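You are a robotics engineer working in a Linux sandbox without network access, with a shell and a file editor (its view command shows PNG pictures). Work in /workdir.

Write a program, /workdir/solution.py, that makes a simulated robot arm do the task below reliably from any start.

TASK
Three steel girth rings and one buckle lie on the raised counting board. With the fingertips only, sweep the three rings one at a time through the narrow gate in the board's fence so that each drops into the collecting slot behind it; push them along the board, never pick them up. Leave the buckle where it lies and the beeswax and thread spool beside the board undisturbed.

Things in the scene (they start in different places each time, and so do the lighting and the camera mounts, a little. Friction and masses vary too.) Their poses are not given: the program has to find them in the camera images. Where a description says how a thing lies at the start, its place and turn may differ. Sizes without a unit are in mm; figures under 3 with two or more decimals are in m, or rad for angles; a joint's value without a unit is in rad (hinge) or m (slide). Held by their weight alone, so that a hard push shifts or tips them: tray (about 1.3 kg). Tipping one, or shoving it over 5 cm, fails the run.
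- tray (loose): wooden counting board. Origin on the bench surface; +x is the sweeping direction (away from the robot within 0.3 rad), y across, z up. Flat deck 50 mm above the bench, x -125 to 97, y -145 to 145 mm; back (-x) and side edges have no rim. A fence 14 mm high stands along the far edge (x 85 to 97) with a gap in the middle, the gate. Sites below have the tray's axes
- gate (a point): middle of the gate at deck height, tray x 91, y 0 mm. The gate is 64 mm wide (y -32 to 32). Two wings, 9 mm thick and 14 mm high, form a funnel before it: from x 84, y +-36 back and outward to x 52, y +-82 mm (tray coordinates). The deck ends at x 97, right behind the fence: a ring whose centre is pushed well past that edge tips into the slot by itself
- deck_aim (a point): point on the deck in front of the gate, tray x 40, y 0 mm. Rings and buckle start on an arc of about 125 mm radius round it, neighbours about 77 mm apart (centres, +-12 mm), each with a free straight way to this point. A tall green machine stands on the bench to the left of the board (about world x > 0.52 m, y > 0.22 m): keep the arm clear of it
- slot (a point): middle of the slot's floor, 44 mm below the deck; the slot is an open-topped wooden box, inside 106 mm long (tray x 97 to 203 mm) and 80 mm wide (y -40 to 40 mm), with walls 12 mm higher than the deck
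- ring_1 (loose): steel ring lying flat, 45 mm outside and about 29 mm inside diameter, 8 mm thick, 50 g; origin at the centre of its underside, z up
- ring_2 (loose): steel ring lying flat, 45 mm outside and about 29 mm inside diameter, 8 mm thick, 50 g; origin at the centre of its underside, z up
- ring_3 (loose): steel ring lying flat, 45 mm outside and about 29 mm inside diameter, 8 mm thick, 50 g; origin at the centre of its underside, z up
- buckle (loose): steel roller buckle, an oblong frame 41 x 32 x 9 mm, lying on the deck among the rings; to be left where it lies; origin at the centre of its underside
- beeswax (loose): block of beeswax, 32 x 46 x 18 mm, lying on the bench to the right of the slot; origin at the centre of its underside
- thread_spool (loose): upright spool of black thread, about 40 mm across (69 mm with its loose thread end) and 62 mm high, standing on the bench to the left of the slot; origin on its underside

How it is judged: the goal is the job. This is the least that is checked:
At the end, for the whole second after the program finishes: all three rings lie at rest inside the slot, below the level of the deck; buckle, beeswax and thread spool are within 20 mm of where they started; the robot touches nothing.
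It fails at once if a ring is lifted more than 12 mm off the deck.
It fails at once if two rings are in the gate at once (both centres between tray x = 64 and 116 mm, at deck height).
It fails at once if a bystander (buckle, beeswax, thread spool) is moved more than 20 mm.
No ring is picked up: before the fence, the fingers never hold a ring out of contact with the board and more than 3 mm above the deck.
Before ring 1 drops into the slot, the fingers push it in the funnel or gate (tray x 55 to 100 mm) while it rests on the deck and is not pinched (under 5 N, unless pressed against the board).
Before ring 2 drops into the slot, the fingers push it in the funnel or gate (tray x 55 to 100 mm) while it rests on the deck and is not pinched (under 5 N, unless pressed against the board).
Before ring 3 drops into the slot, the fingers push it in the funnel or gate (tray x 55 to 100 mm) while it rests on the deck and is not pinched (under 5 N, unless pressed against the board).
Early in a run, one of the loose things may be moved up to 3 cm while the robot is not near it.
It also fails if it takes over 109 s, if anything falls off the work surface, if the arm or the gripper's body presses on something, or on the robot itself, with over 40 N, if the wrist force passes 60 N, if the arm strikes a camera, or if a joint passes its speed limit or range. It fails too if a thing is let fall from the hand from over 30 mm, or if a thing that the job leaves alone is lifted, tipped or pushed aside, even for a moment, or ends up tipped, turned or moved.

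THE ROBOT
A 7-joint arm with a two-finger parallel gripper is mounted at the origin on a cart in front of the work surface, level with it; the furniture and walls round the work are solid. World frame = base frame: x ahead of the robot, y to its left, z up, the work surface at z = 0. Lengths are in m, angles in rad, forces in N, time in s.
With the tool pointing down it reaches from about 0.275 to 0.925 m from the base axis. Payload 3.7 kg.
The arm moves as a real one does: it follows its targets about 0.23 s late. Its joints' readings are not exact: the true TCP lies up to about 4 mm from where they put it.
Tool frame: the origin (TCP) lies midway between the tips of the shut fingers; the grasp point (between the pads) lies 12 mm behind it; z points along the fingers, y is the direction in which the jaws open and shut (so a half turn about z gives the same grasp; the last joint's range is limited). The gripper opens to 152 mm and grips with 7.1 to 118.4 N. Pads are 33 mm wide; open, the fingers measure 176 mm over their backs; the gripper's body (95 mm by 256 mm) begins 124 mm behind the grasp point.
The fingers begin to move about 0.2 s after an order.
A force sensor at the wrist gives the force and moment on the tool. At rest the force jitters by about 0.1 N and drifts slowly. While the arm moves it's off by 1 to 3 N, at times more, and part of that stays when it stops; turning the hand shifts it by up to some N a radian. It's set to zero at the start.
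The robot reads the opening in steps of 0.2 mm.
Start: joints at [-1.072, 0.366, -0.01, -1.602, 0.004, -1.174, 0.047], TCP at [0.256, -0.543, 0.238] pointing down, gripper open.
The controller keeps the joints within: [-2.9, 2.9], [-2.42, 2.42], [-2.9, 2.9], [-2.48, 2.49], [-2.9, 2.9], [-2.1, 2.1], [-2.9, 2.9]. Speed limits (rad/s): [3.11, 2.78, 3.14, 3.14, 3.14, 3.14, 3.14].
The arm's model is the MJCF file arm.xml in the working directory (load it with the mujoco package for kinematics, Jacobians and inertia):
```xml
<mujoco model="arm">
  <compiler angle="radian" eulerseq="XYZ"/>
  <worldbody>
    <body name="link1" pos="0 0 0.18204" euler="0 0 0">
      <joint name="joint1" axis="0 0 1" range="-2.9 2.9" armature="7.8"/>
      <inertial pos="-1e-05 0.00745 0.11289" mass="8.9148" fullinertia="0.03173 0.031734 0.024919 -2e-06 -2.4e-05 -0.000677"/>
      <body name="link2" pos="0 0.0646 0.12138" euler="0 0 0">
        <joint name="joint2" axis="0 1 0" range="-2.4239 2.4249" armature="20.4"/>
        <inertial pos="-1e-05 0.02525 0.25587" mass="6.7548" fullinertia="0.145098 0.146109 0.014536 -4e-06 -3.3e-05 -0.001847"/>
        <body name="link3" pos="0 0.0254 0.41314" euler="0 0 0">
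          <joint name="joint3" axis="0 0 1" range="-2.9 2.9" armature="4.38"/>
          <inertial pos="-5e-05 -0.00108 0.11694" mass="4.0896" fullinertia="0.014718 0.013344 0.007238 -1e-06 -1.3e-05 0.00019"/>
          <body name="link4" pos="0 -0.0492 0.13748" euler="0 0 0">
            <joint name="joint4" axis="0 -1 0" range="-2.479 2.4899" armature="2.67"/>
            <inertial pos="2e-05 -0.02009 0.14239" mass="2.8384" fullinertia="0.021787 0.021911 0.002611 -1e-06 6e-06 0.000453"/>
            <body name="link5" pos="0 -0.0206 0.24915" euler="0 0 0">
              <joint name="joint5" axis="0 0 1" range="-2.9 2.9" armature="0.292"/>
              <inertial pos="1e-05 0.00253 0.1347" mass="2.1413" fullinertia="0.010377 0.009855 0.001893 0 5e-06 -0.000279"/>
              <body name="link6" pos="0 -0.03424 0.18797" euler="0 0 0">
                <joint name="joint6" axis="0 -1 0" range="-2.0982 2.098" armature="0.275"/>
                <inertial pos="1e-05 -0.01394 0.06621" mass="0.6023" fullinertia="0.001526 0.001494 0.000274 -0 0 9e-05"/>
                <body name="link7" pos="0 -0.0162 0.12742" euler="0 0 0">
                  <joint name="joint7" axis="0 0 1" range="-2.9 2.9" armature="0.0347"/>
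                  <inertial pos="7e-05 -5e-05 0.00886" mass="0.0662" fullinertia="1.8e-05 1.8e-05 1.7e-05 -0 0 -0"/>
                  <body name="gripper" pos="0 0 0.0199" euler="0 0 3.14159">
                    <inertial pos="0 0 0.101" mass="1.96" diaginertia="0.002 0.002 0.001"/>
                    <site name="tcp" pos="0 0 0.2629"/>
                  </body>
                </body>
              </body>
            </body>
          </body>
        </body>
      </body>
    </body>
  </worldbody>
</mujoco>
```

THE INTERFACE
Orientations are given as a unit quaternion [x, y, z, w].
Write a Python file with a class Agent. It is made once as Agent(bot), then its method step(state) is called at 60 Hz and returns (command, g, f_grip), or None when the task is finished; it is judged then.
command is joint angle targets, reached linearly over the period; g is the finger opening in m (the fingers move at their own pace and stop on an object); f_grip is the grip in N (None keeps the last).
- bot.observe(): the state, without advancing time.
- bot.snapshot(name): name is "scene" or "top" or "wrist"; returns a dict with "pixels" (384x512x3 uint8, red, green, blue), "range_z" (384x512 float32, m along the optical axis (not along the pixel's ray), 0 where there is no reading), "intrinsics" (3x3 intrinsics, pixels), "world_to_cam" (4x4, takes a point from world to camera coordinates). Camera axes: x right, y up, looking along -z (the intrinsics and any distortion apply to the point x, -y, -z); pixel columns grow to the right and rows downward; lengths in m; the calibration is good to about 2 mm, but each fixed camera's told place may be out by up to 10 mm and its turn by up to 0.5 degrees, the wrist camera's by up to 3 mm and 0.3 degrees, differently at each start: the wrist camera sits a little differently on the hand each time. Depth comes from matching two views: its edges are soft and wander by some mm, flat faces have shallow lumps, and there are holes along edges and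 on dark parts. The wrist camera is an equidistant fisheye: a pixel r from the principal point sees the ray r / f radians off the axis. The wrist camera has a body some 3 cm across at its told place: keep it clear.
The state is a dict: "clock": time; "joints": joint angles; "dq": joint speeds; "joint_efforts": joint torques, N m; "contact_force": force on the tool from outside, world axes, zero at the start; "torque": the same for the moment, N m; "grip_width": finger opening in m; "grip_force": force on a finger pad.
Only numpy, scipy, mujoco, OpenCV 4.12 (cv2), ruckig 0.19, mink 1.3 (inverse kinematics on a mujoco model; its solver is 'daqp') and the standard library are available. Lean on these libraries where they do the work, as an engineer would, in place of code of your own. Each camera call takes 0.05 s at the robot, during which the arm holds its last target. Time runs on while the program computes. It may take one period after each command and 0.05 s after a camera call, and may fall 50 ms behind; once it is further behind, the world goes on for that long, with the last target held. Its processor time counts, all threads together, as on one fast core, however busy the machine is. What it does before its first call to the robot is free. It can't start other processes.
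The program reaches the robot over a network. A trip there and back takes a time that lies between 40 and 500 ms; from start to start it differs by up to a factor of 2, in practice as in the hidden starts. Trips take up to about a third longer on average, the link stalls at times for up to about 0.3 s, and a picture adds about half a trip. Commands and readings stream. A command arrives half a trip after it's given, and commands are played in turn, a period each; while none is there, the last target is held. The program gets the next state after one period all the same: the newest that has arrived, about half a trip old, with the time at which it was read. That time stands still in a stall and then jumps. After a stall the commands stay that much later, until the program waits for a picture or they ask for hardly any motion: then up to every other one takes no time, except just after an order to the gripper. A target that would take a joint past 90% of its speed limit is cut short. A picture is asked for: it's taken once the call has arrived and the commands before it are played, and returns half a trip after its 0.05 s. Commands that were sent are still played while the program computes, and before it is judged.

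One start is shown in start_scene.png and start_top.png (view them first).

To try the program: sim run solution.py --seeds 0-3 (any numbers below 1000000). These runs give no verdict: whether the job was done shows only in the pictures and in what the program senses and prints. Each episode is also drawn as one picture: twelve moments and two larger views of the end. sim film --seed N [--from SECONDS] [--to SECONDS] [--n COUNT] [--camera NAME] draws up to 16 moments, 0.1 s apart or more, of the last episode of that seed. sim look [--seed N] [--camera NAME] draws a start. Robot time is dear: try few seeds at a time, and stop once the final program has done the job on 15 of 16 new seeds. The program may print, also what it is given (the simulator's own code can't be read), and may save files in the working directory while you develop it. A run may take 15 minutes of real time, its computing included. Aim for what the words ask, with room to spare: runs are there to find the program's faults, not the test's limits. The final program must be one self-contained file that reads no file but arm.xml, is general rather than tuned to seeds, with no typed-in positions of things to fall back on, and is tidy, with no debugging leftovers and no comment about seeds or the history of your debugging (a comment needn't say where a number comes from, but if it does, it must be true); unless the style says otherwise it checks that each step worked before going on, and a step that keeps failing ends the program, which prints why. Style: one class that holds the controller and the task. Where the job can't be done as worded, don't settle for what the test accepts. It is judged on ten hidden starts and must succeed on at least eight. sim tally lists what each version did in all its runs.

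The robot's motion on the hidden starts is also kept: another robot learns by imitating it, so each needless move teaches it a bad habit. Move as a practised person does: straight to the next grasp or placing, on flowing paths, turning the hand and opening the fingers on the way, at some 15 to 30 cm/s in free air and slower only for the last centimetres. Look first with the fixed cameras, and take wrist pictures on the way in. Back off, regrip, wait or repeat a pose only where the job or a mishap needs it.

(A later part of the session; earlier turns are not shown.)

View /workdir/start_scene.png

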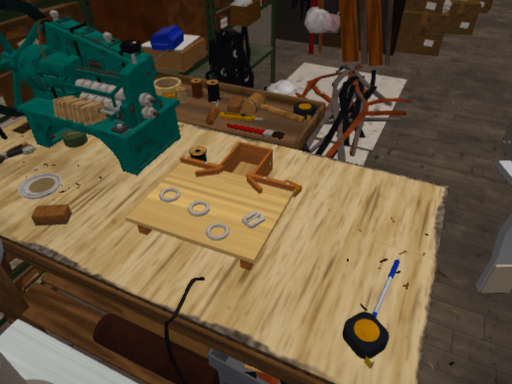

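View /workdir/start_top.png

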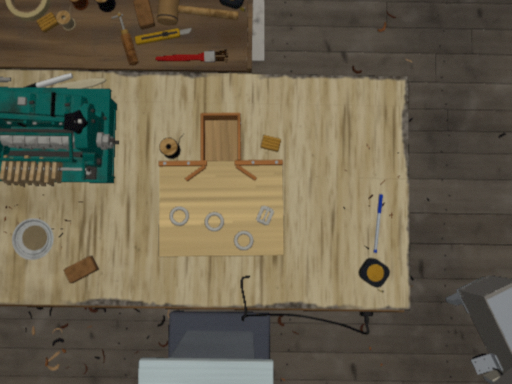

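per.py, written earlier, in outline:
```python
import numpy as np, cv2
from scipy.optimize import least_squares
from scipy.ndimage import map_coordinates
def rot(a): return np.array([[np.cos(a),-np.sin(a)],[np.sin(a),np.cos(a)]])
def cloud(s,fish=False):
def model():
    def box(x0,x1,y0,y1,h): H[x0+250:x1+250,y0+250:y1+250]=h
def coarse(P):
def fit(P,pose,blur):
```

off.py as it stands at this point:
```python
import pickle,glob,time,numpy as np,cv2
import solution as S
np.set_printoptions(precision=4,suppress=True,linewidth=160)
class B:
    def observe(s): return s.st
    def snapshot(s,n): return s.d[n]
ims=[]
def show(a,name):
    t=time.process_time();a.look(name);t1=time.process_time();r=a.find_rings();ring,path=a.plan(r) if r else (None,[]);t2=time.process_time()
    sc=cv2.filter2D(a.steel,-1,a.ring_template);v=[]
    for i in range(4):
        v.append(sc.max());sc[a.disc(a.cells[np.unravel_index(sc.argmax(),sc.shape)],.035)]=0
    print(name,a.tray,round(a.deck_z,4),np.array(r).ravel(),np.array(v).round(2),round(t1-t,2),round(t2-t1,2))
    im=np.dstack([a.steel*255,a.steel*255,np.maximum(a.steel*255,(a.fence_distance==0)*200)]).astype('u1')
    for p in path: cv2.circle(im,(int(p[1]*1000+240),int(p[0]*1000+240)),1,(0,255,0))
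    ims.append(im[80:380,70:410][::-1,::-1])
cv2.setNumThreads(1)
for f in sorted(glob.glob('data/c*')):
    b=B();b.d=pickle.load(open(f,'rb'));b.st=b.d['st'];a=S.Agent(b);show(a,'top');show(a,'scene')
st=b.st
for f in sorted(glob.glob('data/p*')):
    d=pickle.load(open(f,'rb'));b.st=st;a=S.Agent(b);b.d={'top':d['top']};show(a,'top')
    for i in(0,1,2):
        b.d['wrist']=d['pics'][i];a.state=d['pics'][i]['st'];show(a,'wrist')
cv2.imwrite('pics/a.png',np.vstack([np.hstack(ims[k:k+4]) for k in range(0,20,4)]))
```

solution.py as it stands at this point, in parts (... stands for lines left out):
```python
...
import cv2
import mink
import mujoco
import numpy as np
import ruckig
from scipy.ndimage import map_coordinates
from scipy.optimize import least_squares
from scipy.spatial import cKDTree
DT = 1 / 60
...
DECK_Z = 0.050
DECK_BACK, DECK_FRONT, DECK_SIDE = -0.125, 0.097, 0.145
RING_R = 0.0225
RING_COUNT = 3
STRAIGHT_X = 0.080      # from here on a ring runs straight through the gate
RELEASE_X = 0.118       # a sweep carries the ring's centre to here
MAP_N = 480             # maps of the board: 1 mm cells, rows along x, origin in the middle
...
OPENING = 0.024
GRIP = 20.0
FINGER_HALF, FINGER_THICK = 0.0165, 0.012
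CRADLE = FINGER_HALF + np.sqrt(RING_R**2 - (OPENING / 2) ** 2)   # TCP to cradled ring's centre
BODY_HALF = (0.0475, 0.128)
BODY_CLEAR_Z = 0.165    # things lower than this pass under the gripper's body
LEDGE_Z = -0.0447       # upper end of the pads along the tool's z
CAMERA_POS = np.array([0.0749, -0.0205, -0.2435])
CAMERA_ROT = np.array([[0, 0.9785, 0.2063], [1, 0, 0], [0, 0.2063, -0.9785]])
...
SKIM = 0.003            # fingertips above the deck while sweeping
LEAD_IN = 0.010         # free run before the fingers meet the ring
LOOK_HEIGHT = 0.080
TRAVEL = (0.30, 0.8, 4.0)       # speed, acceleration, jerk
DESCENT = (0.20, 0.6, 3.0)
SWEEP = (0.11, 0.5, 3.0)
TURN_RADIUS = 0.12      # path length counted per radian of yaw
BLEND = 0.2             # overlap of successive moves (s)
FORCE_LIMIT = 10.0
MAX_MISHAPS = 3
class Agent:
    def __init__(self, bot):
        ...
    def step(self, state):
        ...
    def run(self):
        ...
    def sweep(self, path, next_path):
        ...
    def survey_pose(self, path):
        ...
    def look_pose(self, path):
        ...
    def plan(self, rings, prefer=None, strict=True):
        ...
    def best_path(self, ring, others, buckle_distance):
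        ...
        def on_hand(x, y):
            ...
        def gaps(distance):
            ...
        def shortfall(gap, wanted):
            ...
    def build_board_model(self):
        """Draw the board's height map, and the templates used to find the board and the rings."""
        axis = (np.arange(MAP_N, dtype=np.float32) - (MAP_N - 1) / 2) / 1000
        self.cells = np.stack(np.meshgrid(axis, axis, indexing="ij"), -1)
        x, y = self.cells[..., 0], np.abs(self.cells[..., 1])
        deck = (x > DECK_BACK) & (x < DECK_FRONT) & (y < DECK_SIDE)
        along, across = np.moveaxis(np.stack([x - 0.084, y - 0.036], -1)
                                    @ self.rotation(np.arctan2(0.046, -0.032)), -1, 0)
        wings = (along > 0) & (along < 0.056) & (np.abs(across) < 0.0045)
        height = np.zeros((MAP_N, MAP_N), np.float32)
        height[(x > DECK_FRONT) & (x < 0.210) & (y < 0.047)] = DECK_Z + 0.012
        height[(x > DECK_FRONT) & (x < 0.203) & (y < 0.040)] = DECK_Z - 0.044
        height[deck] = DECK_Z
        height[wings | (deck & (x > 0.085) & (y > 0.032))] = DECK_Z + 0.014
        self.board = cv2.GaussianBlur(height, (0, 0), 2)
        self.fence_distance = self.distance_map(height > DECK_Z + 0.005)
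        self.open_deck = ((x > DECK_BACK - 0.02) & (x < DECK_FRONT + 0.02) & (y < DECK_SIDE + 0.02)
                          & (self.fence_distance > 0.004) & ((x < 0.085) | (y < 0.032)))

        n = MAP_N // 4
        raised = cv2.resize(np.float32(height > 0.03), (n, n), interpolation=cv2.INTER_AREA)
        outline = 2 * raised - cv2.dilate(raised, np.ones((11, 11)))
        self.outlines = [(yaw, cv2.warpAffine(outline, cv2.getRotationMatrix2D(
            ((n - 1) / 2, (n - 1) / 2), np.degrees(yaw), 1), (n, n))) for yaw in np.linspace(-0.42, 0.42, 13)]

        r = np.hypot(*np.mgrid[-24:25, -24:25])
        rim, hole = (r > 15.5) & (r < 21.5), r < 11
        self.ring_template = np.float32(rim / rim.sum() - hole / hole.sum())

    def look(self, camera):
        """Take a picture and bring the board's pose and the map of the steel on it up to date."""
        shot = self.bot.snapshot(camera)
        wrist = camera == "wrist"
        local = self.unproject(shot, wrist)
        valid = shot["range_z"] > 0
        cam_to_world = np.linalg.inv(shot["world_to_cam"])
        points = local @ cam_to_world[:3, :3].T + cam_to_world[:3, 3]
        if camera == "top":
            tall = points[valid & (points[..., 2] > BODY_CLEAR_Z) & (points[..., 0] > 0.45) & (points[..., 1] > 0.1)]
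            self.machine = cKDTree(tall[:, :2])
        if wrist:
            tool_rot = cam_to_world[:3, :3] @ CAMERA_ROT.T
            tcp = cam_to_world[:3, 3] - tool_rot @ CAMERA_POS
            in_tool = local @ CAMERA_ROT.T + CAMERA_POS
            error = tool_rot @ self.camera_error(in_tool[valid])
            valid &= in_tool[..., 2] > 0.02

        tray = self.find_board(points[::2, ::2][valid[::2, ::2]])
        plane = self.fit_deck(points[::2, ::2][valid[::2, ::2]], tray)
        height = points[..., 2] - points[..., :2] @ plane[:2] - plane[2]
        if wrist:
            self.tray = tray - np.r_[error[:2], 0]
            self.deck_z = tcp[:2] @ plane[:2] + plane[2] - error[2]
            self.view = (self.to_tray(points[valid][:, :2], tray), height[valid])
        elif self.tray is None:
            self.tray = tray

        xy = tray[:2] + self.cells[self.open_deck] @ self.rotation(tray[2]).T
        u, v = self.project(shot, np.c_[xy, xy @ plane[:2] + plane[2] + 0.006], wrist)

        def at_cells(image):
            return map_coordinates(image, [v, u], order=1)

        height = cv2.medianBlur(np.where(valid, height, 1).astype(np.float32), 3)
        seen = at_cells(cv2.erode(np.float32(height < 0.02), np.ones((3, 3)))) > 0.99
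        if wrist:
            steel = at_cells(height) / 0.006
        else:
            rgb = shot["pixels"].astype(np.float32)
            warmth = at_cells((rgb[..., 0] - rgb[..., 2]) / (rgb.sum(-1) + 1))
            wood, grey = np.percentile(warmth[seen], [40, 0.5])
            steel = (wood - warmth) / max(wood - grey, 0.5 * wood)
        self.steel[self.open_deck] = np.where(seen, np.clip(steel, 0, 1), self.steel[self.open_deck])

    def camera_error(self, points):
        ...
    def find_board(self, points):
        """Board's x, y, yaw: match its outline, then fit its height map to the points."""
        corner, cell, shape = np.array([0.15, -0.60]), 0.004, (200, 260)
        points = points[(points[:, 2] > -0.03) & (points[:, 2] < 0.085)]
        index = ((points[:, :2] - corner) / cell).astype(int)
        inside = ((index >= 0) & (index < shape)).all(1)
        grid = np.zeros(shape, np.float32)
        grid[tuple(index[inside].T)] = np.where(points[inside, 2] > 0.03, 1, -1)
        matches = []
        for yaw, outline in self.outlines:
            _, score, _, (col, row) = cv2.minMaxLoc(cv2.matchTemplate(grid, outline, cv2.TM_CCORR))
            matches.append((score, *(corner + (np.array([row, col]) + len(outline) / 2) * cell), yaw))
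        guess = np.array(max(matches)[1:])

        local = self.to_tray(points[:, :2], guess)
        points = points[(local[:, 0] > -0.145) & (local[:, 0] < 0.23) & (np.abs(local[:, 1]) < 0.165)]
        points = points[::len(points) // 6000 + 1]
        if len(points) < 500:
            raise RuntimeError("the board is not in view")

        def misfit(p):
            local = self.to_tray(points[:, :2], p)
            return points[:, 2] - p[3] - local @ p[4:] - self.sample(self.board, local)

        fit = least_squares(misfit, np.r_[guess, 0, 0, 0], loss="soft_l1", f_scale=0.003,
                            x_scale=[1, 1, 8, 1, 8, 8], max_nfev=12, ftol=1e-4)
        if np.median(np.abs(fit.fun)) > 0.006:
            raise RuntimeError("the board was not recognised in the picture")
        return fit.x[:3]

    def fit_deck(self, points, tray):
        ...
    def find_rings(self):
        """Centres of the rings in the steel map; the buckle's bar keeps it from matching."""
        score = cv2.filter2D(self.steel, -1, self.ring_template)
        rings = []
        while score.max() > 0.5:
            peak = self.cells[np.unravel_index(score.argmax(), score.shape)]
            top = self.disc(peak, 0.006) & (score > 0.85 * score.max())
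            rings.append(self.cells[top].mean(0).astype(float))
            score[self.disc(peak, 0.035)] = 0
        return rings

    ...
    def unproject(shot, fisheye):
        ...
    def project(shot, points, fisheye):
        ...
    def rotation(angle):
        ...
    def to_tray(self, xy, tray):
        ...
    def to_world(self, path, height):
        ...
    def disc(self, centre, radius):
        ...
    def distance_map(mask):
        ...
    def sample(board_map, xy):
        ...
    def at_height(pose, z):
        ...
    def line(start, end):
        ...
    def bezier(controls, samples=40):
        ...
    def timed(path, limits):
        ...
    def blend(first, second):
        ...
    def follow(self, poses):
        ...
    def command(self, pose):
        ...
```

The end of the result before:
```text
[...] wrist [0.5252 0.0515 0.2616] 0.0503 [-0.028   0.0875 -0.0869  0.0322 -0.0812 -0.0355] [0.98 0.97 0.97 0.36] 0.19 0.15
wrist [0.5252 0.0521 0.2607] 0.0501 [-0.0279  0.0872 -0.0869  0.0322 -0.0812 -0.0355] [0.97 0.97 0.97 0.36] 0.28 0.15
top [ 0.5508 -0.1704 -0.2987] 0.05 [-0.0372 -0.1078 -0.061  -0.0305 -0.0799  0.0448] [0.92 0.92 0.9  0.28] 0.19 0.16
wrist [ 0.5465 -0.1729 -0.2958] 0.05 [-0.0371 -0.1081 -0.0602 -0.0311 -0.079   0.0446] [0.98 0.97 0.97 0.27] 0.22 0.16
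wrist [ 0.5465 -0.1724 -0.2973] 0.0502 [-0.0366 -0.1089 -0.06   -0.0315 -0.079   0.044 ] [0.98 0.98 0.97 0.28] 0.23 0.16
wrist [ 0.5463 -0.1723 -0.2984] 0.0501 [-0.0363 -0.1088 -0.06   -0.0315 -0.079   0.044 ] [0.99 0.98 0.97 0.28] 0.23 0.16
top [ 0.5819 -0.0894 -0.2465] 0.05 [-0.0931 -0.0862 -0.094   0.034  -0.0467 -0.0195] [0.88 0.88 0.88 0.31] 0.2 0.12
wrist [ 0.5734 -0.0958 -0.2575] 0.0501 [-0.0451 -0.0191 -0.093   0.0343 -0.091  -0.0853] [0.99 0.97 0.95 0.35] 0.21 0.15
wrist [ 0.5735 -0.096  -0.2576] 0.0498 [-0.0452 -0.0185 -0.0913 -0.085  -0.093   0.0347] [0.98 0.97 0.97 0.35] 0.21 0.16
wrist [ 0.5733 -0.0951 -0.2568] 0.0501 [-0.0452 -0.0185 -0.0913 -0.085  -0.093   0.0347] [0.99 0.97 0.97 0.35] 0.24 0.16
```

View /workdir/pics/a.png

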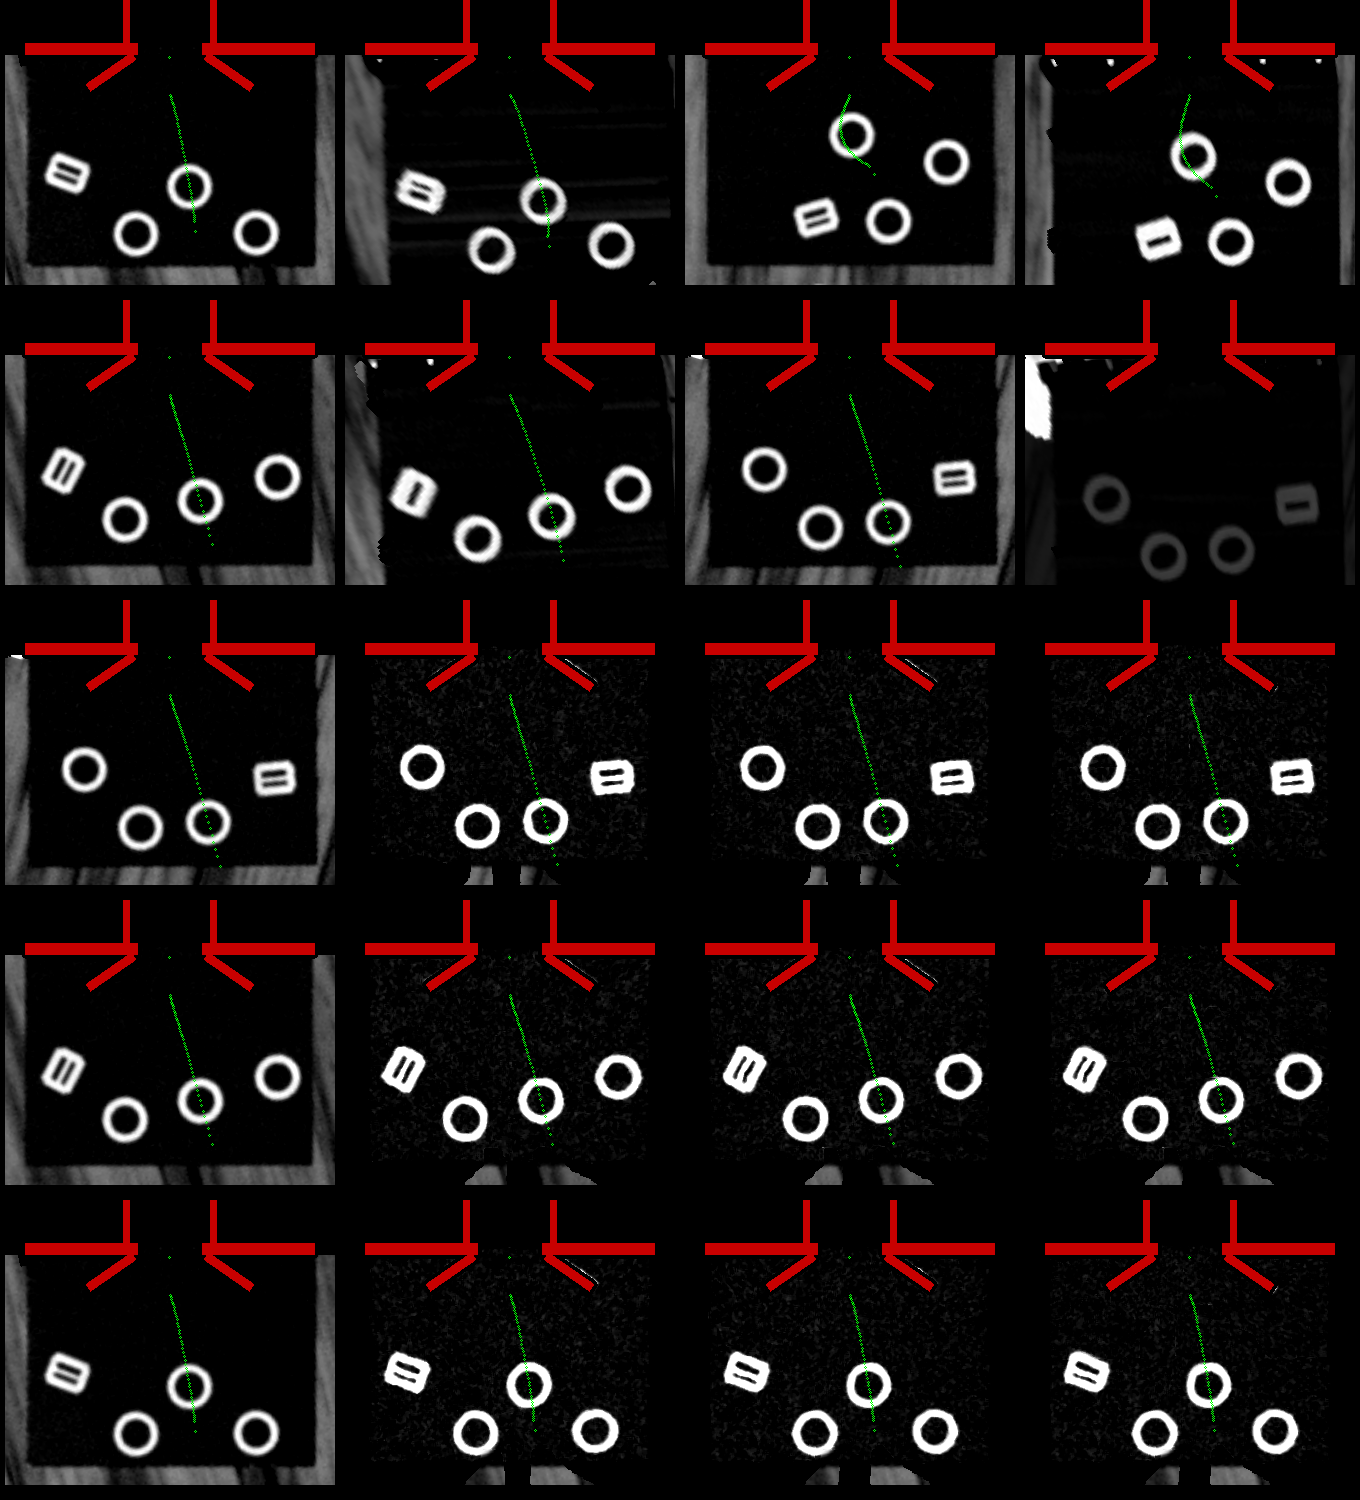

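```bash
cd /workdir; cat > v5.py <<'E'
exec(open('off.py').read().split('cv2.setNum')[0])
b=B();b.d=pickle.load(open(sorted(glob.glob('data/c*'))[0],'rb'));b.st=b.d['st'];a=S.Agent(b)
import per
s=b.d['scene'];P=per.cloud(s);im=s['pixels'][...,::-1].copy();im=cv2.resize(im,None,fx=4,fy=4)
m=cv2.resize(P[...,2].astype('f4'),None,fx=4,fy=4)>.03;im[cv2.Canny(m.astype('u1')*255,10,10)>0]=(255,0,0)
Pv=P[::2,::2][s['range_z'][::2,::2]>0];t=a.find_board(Pv);print(t,a.fit_deck(Pv,t),per.fit(Pv,t,3))
c=np.array([[-.125,-.145],[-.125,.145],[.085,.145],[.085,-.145]])@a.rotation(t[2]).T+t[:2]
u,v=a.project(s,np.c_[c,np.full(4,.047)],False);cv2.polylines(im,[np.int32(np.c_[u,v]*4+2)],True,(0,0,255))
o=[im[400:1200,600:1500]]
d=pickle.load(open(sorted(glob.glob('data/p*'))[1],'rb'));w=d['pics'][2];b.d['wrist']=w;a.state=w['st'];a.look('wrist')
im=np.zeros((800,900,3),'u1');xy,h=a.view
for (x,y),z in zip(xy,h):
    if z>-.01: cv2.circle(im,(int(450-y*4000),int(800-x*4000+50)),2,(0,255,255) if z>.007 else (90,90,90),-1)
for i,j in np.argwhere(cv2.Canny(np.uint8(a.fence_distance==0)*255,10,10)>0):
    x,y=a.cells[i,j];cv2.circle(im,(int(450-y*4000),int(800-x*4000+50)),1,(0,0,255),-1)
cv2.imwrite('pics/a.png',np.hstack(o+[im]))
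import cProfile,pstats
b.d['top']=d['top'];a.look('top');b.d['wrist']=d['pics'][0]
cv2.setNumThreads(1)
cProfile.run("a.look('wrist');a.plan(a.find_rings())",'pr');pstats.Stats('pr').sort_stats('cumtime').print_stats(22)
E
OMP_NUM_THREADS=1 python v5.py
```

View /workdir/pics/a.png

```text
[ 0.5875 -0.0778 -0.2769] [-0.003   0.009   0.0492] (array([ 0.5848, -0.0821, -0.3118, -0.0018, -0.0006,  0.0138]), np.float64(0.0027243143762884087))
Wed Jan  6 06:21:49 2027    pr

         9579 function calls (9571 primitive calls) in 0.439 seconds

   Ordered by: cumulative time
   List reduced from 294 to 22 due to restriction <22>

   ncalls  tottime  percall  cumtime  percall filename:lineno(function)
        1    0.000    0.000    0.439    0.439 {built-in method builtins.exec}
        1    0.000    0.000    0.439    0.439 <string>:1(<module>)
        1    0.080    0.080    0.298    0.298 /workdir/solution.py:255(look)
        1    0.004    0.004    0.149    0.149 /workdir/solution.py:314(find_board)
       13    0.098    0.008    0.098    0.008 {matchTemplate}
        1    0.003    0.003    0.072    0.072 /workdir/solution.py:356(find_rings)
        1    0.001    0.001    0.069    0.069 /workdir/solution.py:154(plan)
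        3    0.005    0.002    0.060    0.020 /workdir/solution.py:173(best_path)
        1    0.055    0.055    0.055    0.055 {filter2D}
       72    0.044    0.001    0.044    0.001 {built-in method scipy.ndimage._nd_image.geometric_transform}
       70    0.002    0.000    0.043    0.001 /workdir/solution.py:406(sample)
        1    0.038    0.038    0.038    0.038 /workdir/solution.py:376(project)
       12    0.000    0.000    0.037    0.003 /workdir/solution.py:195(gaps)
       58    0.002    0.000    0.028    0.000 /workdir/solution.py:334(misfit)
```

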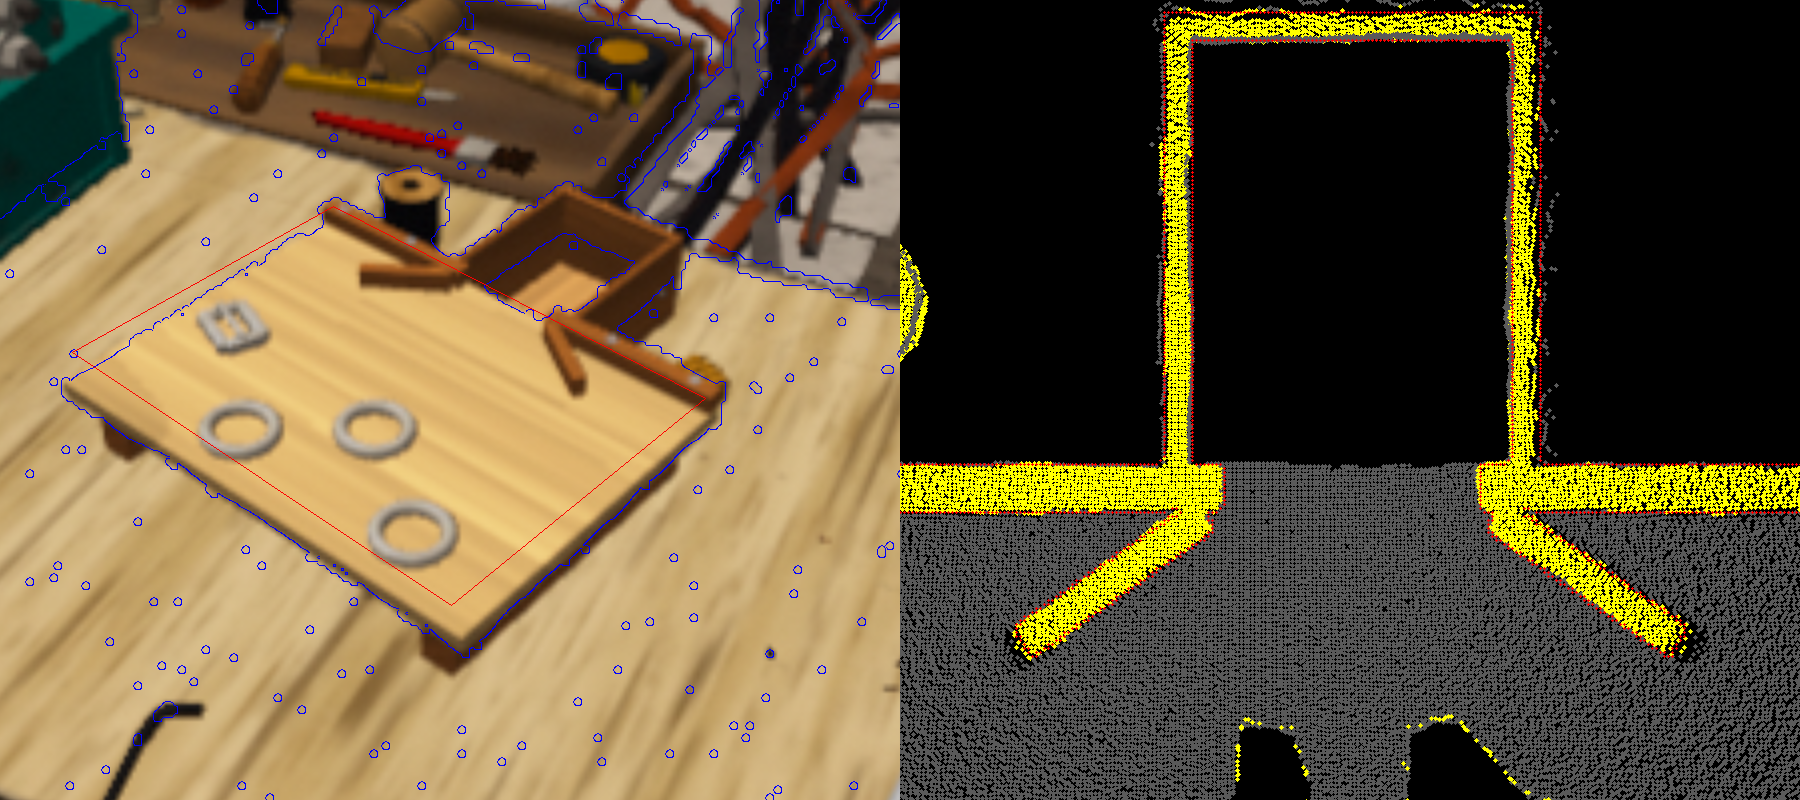

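```bash
cd /workdir; python - <<'E'
s=open('solution.py').read()
def R(a,b):
    global s
    assert a in s,a
    s=s.replace(a,b)
R('''        inside = ((index >= 0) & (index < shape)).all(1)
        grid = np.zeros(shape, np.float32)
        grid[tuple(index[inside].T)] = np.where(points[inside, 2] > 0.03, 1, -1)
        matches = []
        for yaw, outline in self.outlines:
''','''        inside = ((index >= 0) & (index < shape)).all(1)
        points, index = points[inside], index[inside]
        raised = points[:, 2] > 0.03
        grid = np.zeros(shape, np.float32)
        grid[tuple(index[raised].T)] = 1
        covered = cv2.morphologyEx(grid, cv2.MORPH_CLOSE, np.ones((3, 3)))[tuple(index.T)] > 0
        grid[tuple(index[~covered].T)] = -1
        points = points[raised | ~covered]      # without the bench seen under the deck
        matches = []
        for yaw, outline in self.outlines:
            if self.tray is not None and abs(yaw - self.tray[2]) > 0.11:
                continue
''')
R('''        self.open_deck = ((x > DECK_BACK - 0.02) & (x < DECK_FRONT + 0.02) & (y < DECK_SIDE + 0.02)
                          & (self.fence_distance > 0.004) & ((x < 0.085) | (y < 0.032)))
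''','''        self.open_deck = ((x > DECK_BACK + 0.003) & (y < DECK_SIDE - 0.003) & (self.fence_distance > 0.004)
                          & (x < np.where(y < 0.032, DECK_FRONT + 0.02, 0.085)))
''')
R('''np.float32(height < 0.02), np.ones((3, 3)))) > 0.99''','''np.float32(height < (0.012 if wrist else 0.02)), np.ones((3, 3)))) > 0.99''')
R('''            wood, grey = np.percentile(warmth[seen], [40, 0.5])
            steel = (wood - warmth) / max(wood - grey, 0.5 * wood)
''','''            wood = np.median(warmth[seen])
            grey = np.clip(np.percentile(warmth[seen], 0.5), -0.3 * wood, 0.5 * wood)
            steel = (wood - warmth) / (wood - grey)
''')
R('''        score = cv2.filter2D(self.steel, -1, self.ring_template)
''','''        score = np.pad(cv2.matchTemplate(self.steel, self.ring_template, cv2.TM_CCORR), len(self.ring_template) // 2)
''')
open('solution.py','w').write(s)
E
sed -i 's/^cv2.setNumThreads(1)/cv2.setNumThreads(1)/' off.py; OMP_NUM_THREADS=1 python off.py
cat > wrap.txt <<'E'

import pickle
_A=Agent
class Agent(_A):
    def __init__(s,bot):
        s.log=[];s.shots=[];s.ev=[];s.plans=[]
        class P:
            def observe(_): return bot.observe()
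            def snapshot(_,n):
                w=bot.snapshot(n);s.shots.append((n,w,dict(s.state)));return w
        super().__init__(P());s.m=mujoco.MjModel.from_xml_path('arm.xml');s.dd=mujoco.MjData(s.m)
    def look(s,c):
        super().look(c);print(f"{s.state['clock']:.2f}",c,s.tray.round(4),round(s.deck_z,4),np.round(s.find_rings(),3).tolist());s.ev.append((len(s.log),c,s.tray.copy(),s.deck_z,s.steel.copy()))
    def sweep(s,p,n):
        s.plans.append((len(s.log),p,s.to_world(p,s.skim)));yield from super().sweep(p,n)
    def step(s,st):
        r=super().step(st)
        s.dd.qpos[:]=st['joints'];mujoco.mj_kinematics(s.m,s.dd);R=s.dd.site_xmat[0]
        s.log.append(np.r_[st['clock'],s.pose,s.dd.site_xpos[0],np.arctan2(R[3],R[0]),st['contact_force'],R[2],R[5]])
        if r is None:
            f=f'data/r{s.ev[0][2][0]:.3f}_{s.ev[0][2][1]:.3f}.pkl';print(f)
            pickle.dump(dict(log=np.array(s.log),shots=s.shots,ev=s.ev,plans=s.plans),open(f,'wb'))
        return r
E
cat solution.py wrap.txt > dev.py; sim run dev.py --seeds 0-2
```

```text
top [ 0.5818 -0.0893 -0.2469] 0.05 [-0.0929 -0.0865 -0.0938  0.0338 -0.0466 -0.0196] [0.88 0.87 0.86 0.31] 0.25 0.09
scene [ 0.5818 -0.0893 -0.2469] 0.05 [-0.091  -0.0834 -0.092   0.0364 -0.0445 -0.0168] [0.88 0.84 0.84 0.3 ] 0.09 0.09
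top [ 0.4988 -0.1258  0.0485] 0.05 [-0.022  -0.0965 -0.0811 -0.0387  0.0048 -0.0018] [0.9  0.9  0.89 0.29] 0.34 0.1
scene [ 0.4988 -0.1258  0.0485] 0.05 [-0.079  -0.037  -0.02   -0.095   0.007  -0.0005] [0.95 0.95 0.92 0.33] 0.14 0.1
top [ 0.5508 -0.1703 -0.2981] 0.05 [-0.0373 -0.1079 -0.061  -0.0305 -0.0798  0.0448] [0.91 0.91 0.89 0.24] 0.58 0.1
scene [ 0.5508 -0.1703 -0.2981] 0.05 [-0.0353 -0.1079 -0.0592 -0.0302 -0.0782  0.045 ] [0.94 0.93 0.92 0.26] 0.11 0.1
top [0.517  0.0676 0.2629] 0.05 [-0.0296  0.0856 -0.0822 -0.0385 -0.0876  0.0294] [0.88 0.87 0.87 0.32] 0.41 0.09
scene [0.517  0.0676 0.2629] 0.05 [-0.08   -0.036  -0.0859  0.0319 -0.0277  0.088 ] [0.91 0.9  0.88 0.37] 0.09 0.09
top [0.517  0.0676 0.2629] 0.05 [-0.0296  0.0856 -0.0822 -0.0385 -0.0876  0.0294] [0.88 0.87 0.87 0.32] 0.27 0.11
wrist [0.5247 0.0521 0.2631] 0.0502 [-0.0862  0.0315 -0.0272  0.0869 -0.081  -0.0364] [0.98 0.98 0.97 0.38] 0.21 0.08
wrist [0.5253 0.0512 0.261 ] 0.0503 [-0.0281  0.0878 -0.0869  0.0324 -0.0812 -0.0353] [0.98 0.97 0.97 0.36] 0.13 0.1
wrist [0.5248 0.0522 0.2616] 0.0501 [-0.0279  0.0871 -0.0869  0.0324 -0.0812 -0.0353] [0.98 0.97 0.97 0.36] 0.12 0.08
top [ 0.5508 -0.1703 -0.2981] 0.05 [-0.0373 -0.1079 -0.061  -0.0305 -0.0798  0.0448] [0.91 0.91 0.89 0.24] 0.19 0.1
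wrist [ 0.5466 -0.1728 -0.2956] 0.05 [-0.0371 -0.1081 -0.0602 -0.0311 -0.079   0.0446] [0.98 0.97 0.97 0.27] 0.14 0.1
wrist [ 0.5465 -0.1723 -0.297 ] 0.0502 [-0.0367 -0.1089 -0.06   -0.0315 -0.079   0.044 ] [0.98 0.97 0.97 0.28] 0.14 0.1
wrist [ 0.5463 -0.1719 -0.2984] 0.0501 [-0.0365 -0.1089 -0.06   -0.0315 -0.079   0.044 ] [0.98 0.97 0.97 0.28] 0.17 0.1
top [ 0.5818 -0.0893 -0.2469] 0.05 [-0.0929 -0.0865 -0.0938  0.0338 -0.0466 -0.0196] [0.88 0.87 0.86 0.31] 0.21 0.11
wrist [ 0.5735 -0.0961 -0.256 ] 0.0501 [-0.0455 -0.0189 -0.093   0.0345 -0.0915 -0.085 ] [0.99 0.97 0.95 0.35] 0.16 0.11
wrist [ 0.5735 -0.0959 -0.2565] 0.0498 [-0.0452 -0.0186 -0.0914 -0.085  -0.0929  0.0349] [0.98 0.97 0.97 0.35] 0.14 0.1
wrist [ 0.5732 -0.095  -0.2558] 0.0501 [-0.0452 -0.0186 -0.0914 -0.085  -0.0929  0.0349] [0.98 0.97 0.97 0.35] 0.15 0.11
seed 0: ran (20.61 s, 0.63 s of it while the program computed)
  peaks (forces smoothed over 0.04 s; joint_speed as a share of its limit): {'wrist_N': 2.85, 'joint_speed': 0.47}
  printed:
    0.00 top [ 0.5508 -0.1703 -0.2981] 0.05 [[-0.037, -0.108], [-0.061, -0.031], [-0.08, 0.045]]
    2.42 wrist [ 0.5459 -0.1732 -0.2925] 0.0501 [[-0.036, -0.108], [-0.06, -0.031], [-0.078, 0.045]]
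    7.28 wrist [ 0.5465 -0.1716 -0.3022] 0.0501 [[-0.036, -0.109], [-0.079, 0.043]]
    12.22 wrist [ 0.5455 -0.1749 -0.2919] 0.05 [[-0.036, -0.107]]
    17.03 wrist [ 0.5468 -0.1717 -0.297 ] 0.0499 []
    17.03 scene [ 0.5468 -0.1717 -0.297 ] 0.0499 [[0.035, -0.034]]
    A ring is still on the deck after its sweep.
    18.81 wrist [ 0.5466 -0.1728 -0.2995] 0.05 []
    Done: the three rings are in the slot.
    data/r0.551_-0.170.pkl
seed 1: ran (19.54 s, 0.58 s of it while the program computed)
  peaks (forces smoothed over 0.04 s; joint_speed as a share of its limit): {'wrist_N': 2.83, 'joint_speed': 0.54}
  printed:
    0.00 top [0.517  0.0676 0.2629] 0.05 [[-0.03, 0.086], [-0.082, -0.038], [-0.088, 0.029]]
    2.99 wrist [0.5241 0.0499 0.2655] 0.0503 [[-0.08, -0.035], [-0.026, 0.088], [-0.084, 0.033]]
    8.03 wrist [0.5246 0.052  0.2566] 0.0501 [[-0.086, 0.031], [-0.028, 0.087]]
    12.92 wrist [0.5241 0.0535 0.2561] 0.0501 [[-0.028, 0.087]]
    17.47 wrist [0.5253 0.0527 0.2605] 0.0501 []
    17.47 scene [0.5253 0.0527 0.2605] 0.0501 []
    Done: the three rings are in the slot.
    data/r0.517_0.068.pkl
seed 2: ran (18.97 s, 0.76 s of it while the program computed)
  peaks (forces smoothed over 0.04 s; joint_speed as a share of its limit): {'wrist_N': 2.93, 'joint_speed': 0.27}
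  printed:
    0.00 top [ 0.5818 -0.0893 -0.2469] 0.05 [[-0.093, -0.086], [-0.094, 0.034], [-0.047, -0.02]]
    2.79 wrist [ 0.5732 -0.0971 -0.2549] 0.0501 [[-0.091, -0.084], [-0.045, -0.018], [-0.093, 0.036]]
    7.47 wrist [ 0.5724 -0.0947 -0.2642] 0.05 [[-0.09, -0.086], [-0.092, 0.034]]
    12.39 wrist [ 0.5724 -0.098  -0.2472] 0.0498 [[-0.091, -0.083]]
    17.02 wrist [ 0.5738 -0.0946 -0.2552] 0.0497 []
    17.02 scene [ 0.5738 -0.0946 -0.2552] 0.0497 []
    Done: the three rings are in the slot.
    data/r0.582_-0.089.pkl
seed 0 drawn, picture: /workdir/pics/film_10_0.png
seed 1 drawn, picture: /workdir/pics/film_10_1.png
seed 2 drawn, picture: /workdir/pics/film_10_2.png
3 run
```

```bash
cd /workdir; cat > an.py <<'E'
import pickle,sys,glob,numpy as np,cv2
from scipy.spatial import cKDTree
np.set_printoptions(precision=1,suppress=True,linewidth=170)
ims=[]
for f in sorted(glob.glob('data/r*')):
    d=pickle.load(open(f,'rb'));L=d['log'];out=[]
    for k,(i,p,w) in enumerate(d['plans']):
        j=d['plans'][k+1][0] if k+1<len(d['plans']) else len(L)
        S=L[i:j];u=np.linspace(0,len(w)-1,2000);W=np.column_stack([np.interp(u,np.arange(len(w)),c) for c in w.T])
        ds,ix=cKDTree(W[:,:2]).query(S[:,5:7]);s=np.r_[0,np.cumsum(np.linalg.norm(np.diff(W[:,:2],axis=0),axis=1))][ix]
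        last=np.argmax(ix>=ix.max()-20);first=np.argmax(S[:,7]<w[0,2]+.005)
        m=(s>.009)&(np.arange(len(S))<=last)&(np.arange(len(S))>=first);z=(S[:,7]-w[0,2])*1000
        out.append(f"z[{z[first:last].min():.1f},{z[m&(s<s.max()-.012)].max():.1f}] lat {ds[m].max()*1000:.1f} yaw {np.degrees(abs(S[m,8]-W[ix[m],3]).max()):.0f} y0 {np.degrees(p[0,2]):.0f} short {(np.linalg.norm(S[:,5:7]-W[-1,:2],axis=1).min())*1000:.0f}")
        if len(sys.argv)>1 and k==0: print(np.c_[S[:,0]*10,s*1000,z,(S[:,3]-w[0,2])*1000,ds*1000,S[:,12:14]*1000][::6])
    print(f[5:],' | '.join(out))
    w=[x[1] for x in d['shots'] if x[0]=='wrist'][3 if len(d['shots'])>4 else -1]['pixels'][20:230,180:390,::-1];w=cv2.resize(w,None,fx=2,fy=2,interpolation=cv2.INTER_CUBIC)
    cv2.putText(w,f[6:-4],(5,410),0,.6,(0,0,255),2);ims.append(w)
while len(ims)%4: ims.append(ims[0]*0)
cv2.imwrite('pics/a.png',np.vstack([np.hstack(ims[k:k+4]) for k in range(0,len(ims),4)]))
E
python an.py v
```

View /workdir/pics/a.png

View /workdir/pics/film_10_1.png

```text
[[ 29.9   0.   90.4  76.7  34.1  12.4  -0.3]
 [ 37.    0.   75.9  76.7  16.7  -2.9  -0.2]
 [ 37.9   0.   75.8  76.1  16.7  -3.1  -0.6]
 [ 38.8   0.   76.3  70.6  16.2  -1.6  -0.6]
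 [ 40.    0.   76.6  57.7  15.8  -0.5  -0.5]
 [ 40.9   0.4  76.6  41.   15.6  -0.4  -0.5]
 [ 41.8   1.6  75.7  24.3  14.9   0.9  -0.4]
 [ 42.9   4.5  71.2  10.8  11.4   4.6  -0.1]
 [ 43.9   9.2  63.    3.    5.5  12.3   0.1]
 [ 45.   10.2  48.9   0.3   2.1  12.9   0.1]
 [ 45.8  10.   36.7   0.    0.8  11.8   0.1]
 [ 46.9   9.6  21.9   0.    0.1  10.1   0. ]
 [ 48.    7.8  10.8   0.    0.1   7.1   0. ]
 [ 49.    5.5   4.9   0.    0.5   3.3  -0. ]
 [ 49.8   5.5   2.5   0.    0.4   1.8  -0.1]
 [ 51.    5.9  -0.4   0.    0.6  -3.7  -0.1]
 [ 51.9  15.7  -0.7   0.    1.6   1.6  -0. ]
 [ 53.   28.3  -0.4   0.    2.1   2.3   0. ]
 [ 54.   39.6  -0.3   0.    1.4   1.4   0. ]
 [ 55.   50.9  -0.2   0.    0.7   0.8   0. ]
 [ 56.   62.1  -0.2   0.    0.2   0.5  -0. ]
 [ 57.   73.2  -0.1   0.    0.1   0.3  -0. ]
 [ 57.9  83.4  -0.1   0.    0.2   0.2  -0. ]
 [ 58.9  94.4  -0.    0.    0.2   0.1  -0. ]
 [ 59.9 105.2  -0.    0.    0.2   0.1   0. ]
 [ 61.  117.   -0.    0.    0.2   0.   -0. ]
 [ 61.9 126.8  -0.    0.    0.2   0.    0. ]
 [ 63.  138.1  -0.1   0.    0.2  -0.    0. ]
 [ 64.  148.   -0.1   0.    0.2  -0.    0. ]
 [ 65.  157.6  -0.1   0.    0.2  -0.1   0. ]
 [ 66.  167.   -0.    0.    0.   -0.2   0. ]
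 [ 67.  176.8   0.1   0.7   0.4  -0.1   0. ]
 [ 68.  187.7   0.    5.3   0.2   0.1   0.1]
 [ 68.9 197.   -0.1  17.    0.4   0.1   0.1]
 [ 70.  204.8  -0.4  33.7   0.5  -0.1   0. ]
 [ 70.9 208.7   0.2  49.4   0.4  -0.9  -0.1]
 [ 72.  209.5   2.5  60.4   0.6  -5.1  -0.8]
 [ 72.9 206.4   7.4  67.5   1.2 -11.3  -1.9]
 [ 74.  204.   25.2  72.1   2.5  -0.9  -0.2]
 [ 75.  190.   42.2  74.8   5.8   5.    0.8]
 [ 76.  170.6  55.3  76.3  11.9   6.2   1. ]
 [ 77.  146.7  64.7  76.8  24.9   2.2   0.3]
 [ 77.8 124.3  70.2  77.   36.7  -1.5  -0.5]
 [ 79.   94.5  75.3  77.   52.3  -1.2  -0.5]
 [ 80.   70.6  77.9  77.   64.6  -1.2  -0.5]]
r0.517_0.068.pkl z[-0.7,0.1] lat 2.2 yaw 2 y0 15 short 3 | z[-0.6,0.1] lat 2.4 yaw 1 y0 -15 short 4 | z[-1.9,-1.0] lat 3.9 yaw 3 y0 -60 short 1
[[ 24.2   0.   92.7  76.9  44.3   8.4  -3.2]
 [ 31.    0.   77.2  76.9  18.2   0.7   0.4]
 [ 32.    0.   77.1  76.4  18.1   0.2  -0.4]
 [ 33.    0.   77.   71.4  18.2   0.   -0.5]
 [ 34.    0.   76.9  58.8  18.2  -0.1  -0.4]
 [ 35.    0.   76.5  42.1  18.4  -1.   -0.1]
 [ 36.    0.   74.4  25.2  18.7  -4.4   1. ]
 [ 37.    0.   68.6  11.4  16.7  -6.3   1.7]
 [ 38.    0.   59.    3.2  11.5  -4.6   1.1]
 [ 39.    0.   46.8   0.3   5.1   1.3  -0.9]
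 [ 39.9   2.9  33.5   0.    3.7   3.6  -1.6]
 [ 40.9   3.1  19.5   0.    3.6   1.6  -0.9]
 [ 41.9   2.3   9.3   0.    3.1  -0.2  -0.2]
 [ 43.    1.8   3.7   0.    2.   -0.8  -0. ]
 [ 44.    1.8   1.    0.    1.7  -3.    0.7]
 [ 45.    5.1  -0.8   0.    0.7  -3.7   1. ]
 [ 46.   16.4  -0.5   0.    2.6   1.8  -1. ]
 [ 47.   27.2  -0.3   0.    3.4   1.5  -0.8]
 [ 48.   38.3  -0.3   0.    2.7   0.9  -0.6]
 [ 49.   49.7  -0.3   0.    1.7   0.4  -0.4]
 [ 49.9  60.   -0.2   0.    0.9   0.3  -0.4]
 [ 51.   72.1  -0.1   0.    0.3   0.1  -0.3]
 [ 52.   83.1  -0.    0.    0.    0.1  -0.3]
 [ 53.   94.1  -0.    0.    0.1   0.   -0.3]
 [ 54.  104.8  -0.    0.    0.1  -0.   -0.3]
 [ 55.  115.3  -0.    0.    0.1  -0.1  -0.3]
 [ 56.  125.4  -0.1   0.    0.1  -0.1  -0.3]
 [ 57.  134.9  -0.1   0.    0.1  -0.1  -0.3]
 [ 58.  143.9  -0.1   0.    0.   -0.2  -0.2]
 [ 59.  153.3   0.1   0.1   0.8  -0.2  -0.2]
 [ 60.  163.5   0.1   2.2   0.3   0.   -0.3]
 [ 61.  174.4  -0.   10.3   0.4   0.   -0.3]
 [ 62.  182.9  -0.3  25.1   0.6  -0.   -0.3]
 [ 63.  187.6  -0.2  42.1   0.7  -0.6  -0.1]
 [ 63.9 190.    1.6  55.6   0.8  -2.    0.2]
 [ 65.  187.6   4.5  64.4   0.7  -9.2   2.2]
 [ 65.8 185.3  14.   70.1   1.1  -8.6   2. ]
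 [ 67.  177.5  35.4  73.7   5.5   3.3  -1.2]
 [ 68.  158.8  50.3  75.7  11.8   5.8  -1.8]
 [ 69.  140.3  61.3  76.7  24.5   1.9  -0.8]
 [ 70.  116.1  68.8  76.9  40.8  -1.5  -0.1]
 [ 71.   91.8  73.8  77.   56.6  -1.2  -0.2]
 [ 71.9  70.   76.8  77.   70.4  -1.2  -0.2]]
r0.551_-0.170.pkl z[-0.9,0.1] lat 3.4 yaw 2 y0 15 short 3 | z[-0.7,0.2] lat 1.3 yaw 2 y0 -15 short 3 | z[-1.5,0.3] lat 2.9 yaw 3 y0 52 short 0
[[ 27.9   0.   88.5  76.9  37.3  11.2  -1.4]
 [ 34.3   0.   76.3  76.9  30.4  -2.3   0.2]
 [ 35.3   0.   76.2  76.5  30.4  -2.6  -0.2]
 [ 36.2   0.   76.1  72.8  30.5  -2.7  -0.2]
 [ 37.2   0.   76.3  61.3  29.8  -2.1  -0.3]
 [ 38.3   0.   76.5  44.7  26.5   0.3  -0.5]
 [ 39.3   0.   74.3  27.4  21.6   1.   -0.6]
 [ 40.2   0.   67.6  12.9  15.    2.4  -0.8]
 [ 41.3   0.   53.7   4.    8.    1.8  -0.7]
 [ 42.3   1.6  39.6   0.5   3.1   5.6  -1.2]
 [ 43.2   5.9  26.7   0.    1.9   8.1  -1.6]
 [ 44.3   4.9  13.4   0.    1.2   4.7  -1.1]
 [ 45.2   3.1   6.3   0.    0.7   1.5  -0.7]
 [ 46.3   3.1   2.6   0.    0.3   0.3  -0.5]
 [ 47.3   3.3  -0.3   0.    0.1  -4.2   0.1]
 [ 48.3  13.8  -0.6   0.    0.1   1.4  -0.6]
 [ 49.2  24.   -0.3   0.    0.4   2.1  -0.3]
 [ 50.3  35.7  -0.3   0.    0.4   1.3  -0.2]
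 [ 51.3  46.5  -0.3   0.    0.2   0.7  -0.1]
 [ 52.2  56.5  -0.3   0.    0.2   0.4  -0.1]
 [ 53.3  68.3  -0.2   0.    0.7   0.3  -0. ]
 [ 54.3  79.2  -0.1   0.    1.3   0.2  -0. ]
 [ 55.3  90.1  -0.1   0.    2.    0.1   0. ]
 [ 56.3 100.8  -0.1   0.    2.8   0.1  -0. ]
 [ 57.3 111.5  -0.1   0.    2.3   0.1   0. ]
 [ 58.3 121.5  -0.1   0.    1.5   0.    0. ]
 [ 59.3 130.7  -0.1   0.    1.4  -0.1   0.1]
 [ 60.3 141.    0.    0.    2.   -0.1   0.1]
 [ 61.3 151.1   0.1   1.6   0.7   0.2   0. ]
 [ 62.2 160.5  -0.1   8.4   0.5   0.2   0. ]
 [ 63.2 167.5  -0.4  22.2   1.4  -0.    0.1]
 [ 64.3 172.1   0.5  39.1   1.9  -1.1   0.2]
 [ 65.3 172.1   2.7  53.1   1.9  -5.2   0.8]
 [ 66.3 168.2   8.9  62.6   1.5 -10.6   1.5]
 [ 67.3 165.9  26.1  68.7   2.2   0.   -0. ]
 [ 68.3 150.3  42.8  72.7   5.6   4.8  -0.6]
 [ 69.3 130.3  55.6  75.2  13.5   3.8  -0.5]
 [ 70.3 102.3  64.7  76.4  25.5  -1.7   0.1]
 [ 71.3  75.6  70.9  76.9  36.7  -1.5  -0. ]
 [ 72.2  50.1  74.7  77.   46.6  -1.4  -0.1]
 [ 73.3  19.9  77.6  77.   56.8  -1.4  -0.2]
 [ 74.3   0.   79.1  77.   64.3  -1.1  -0.2]]
r0.582_-0.089.pkl z[-0.7,0.1] lat 2.8 yaw 1 y0 7 short 3 | z[-0.8,0.1] lat 2.0 yaw 1 y0 -15 short 3 | z[-0.9,0.3] lat 1.9 yaw 2 y0 30 short 1
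```

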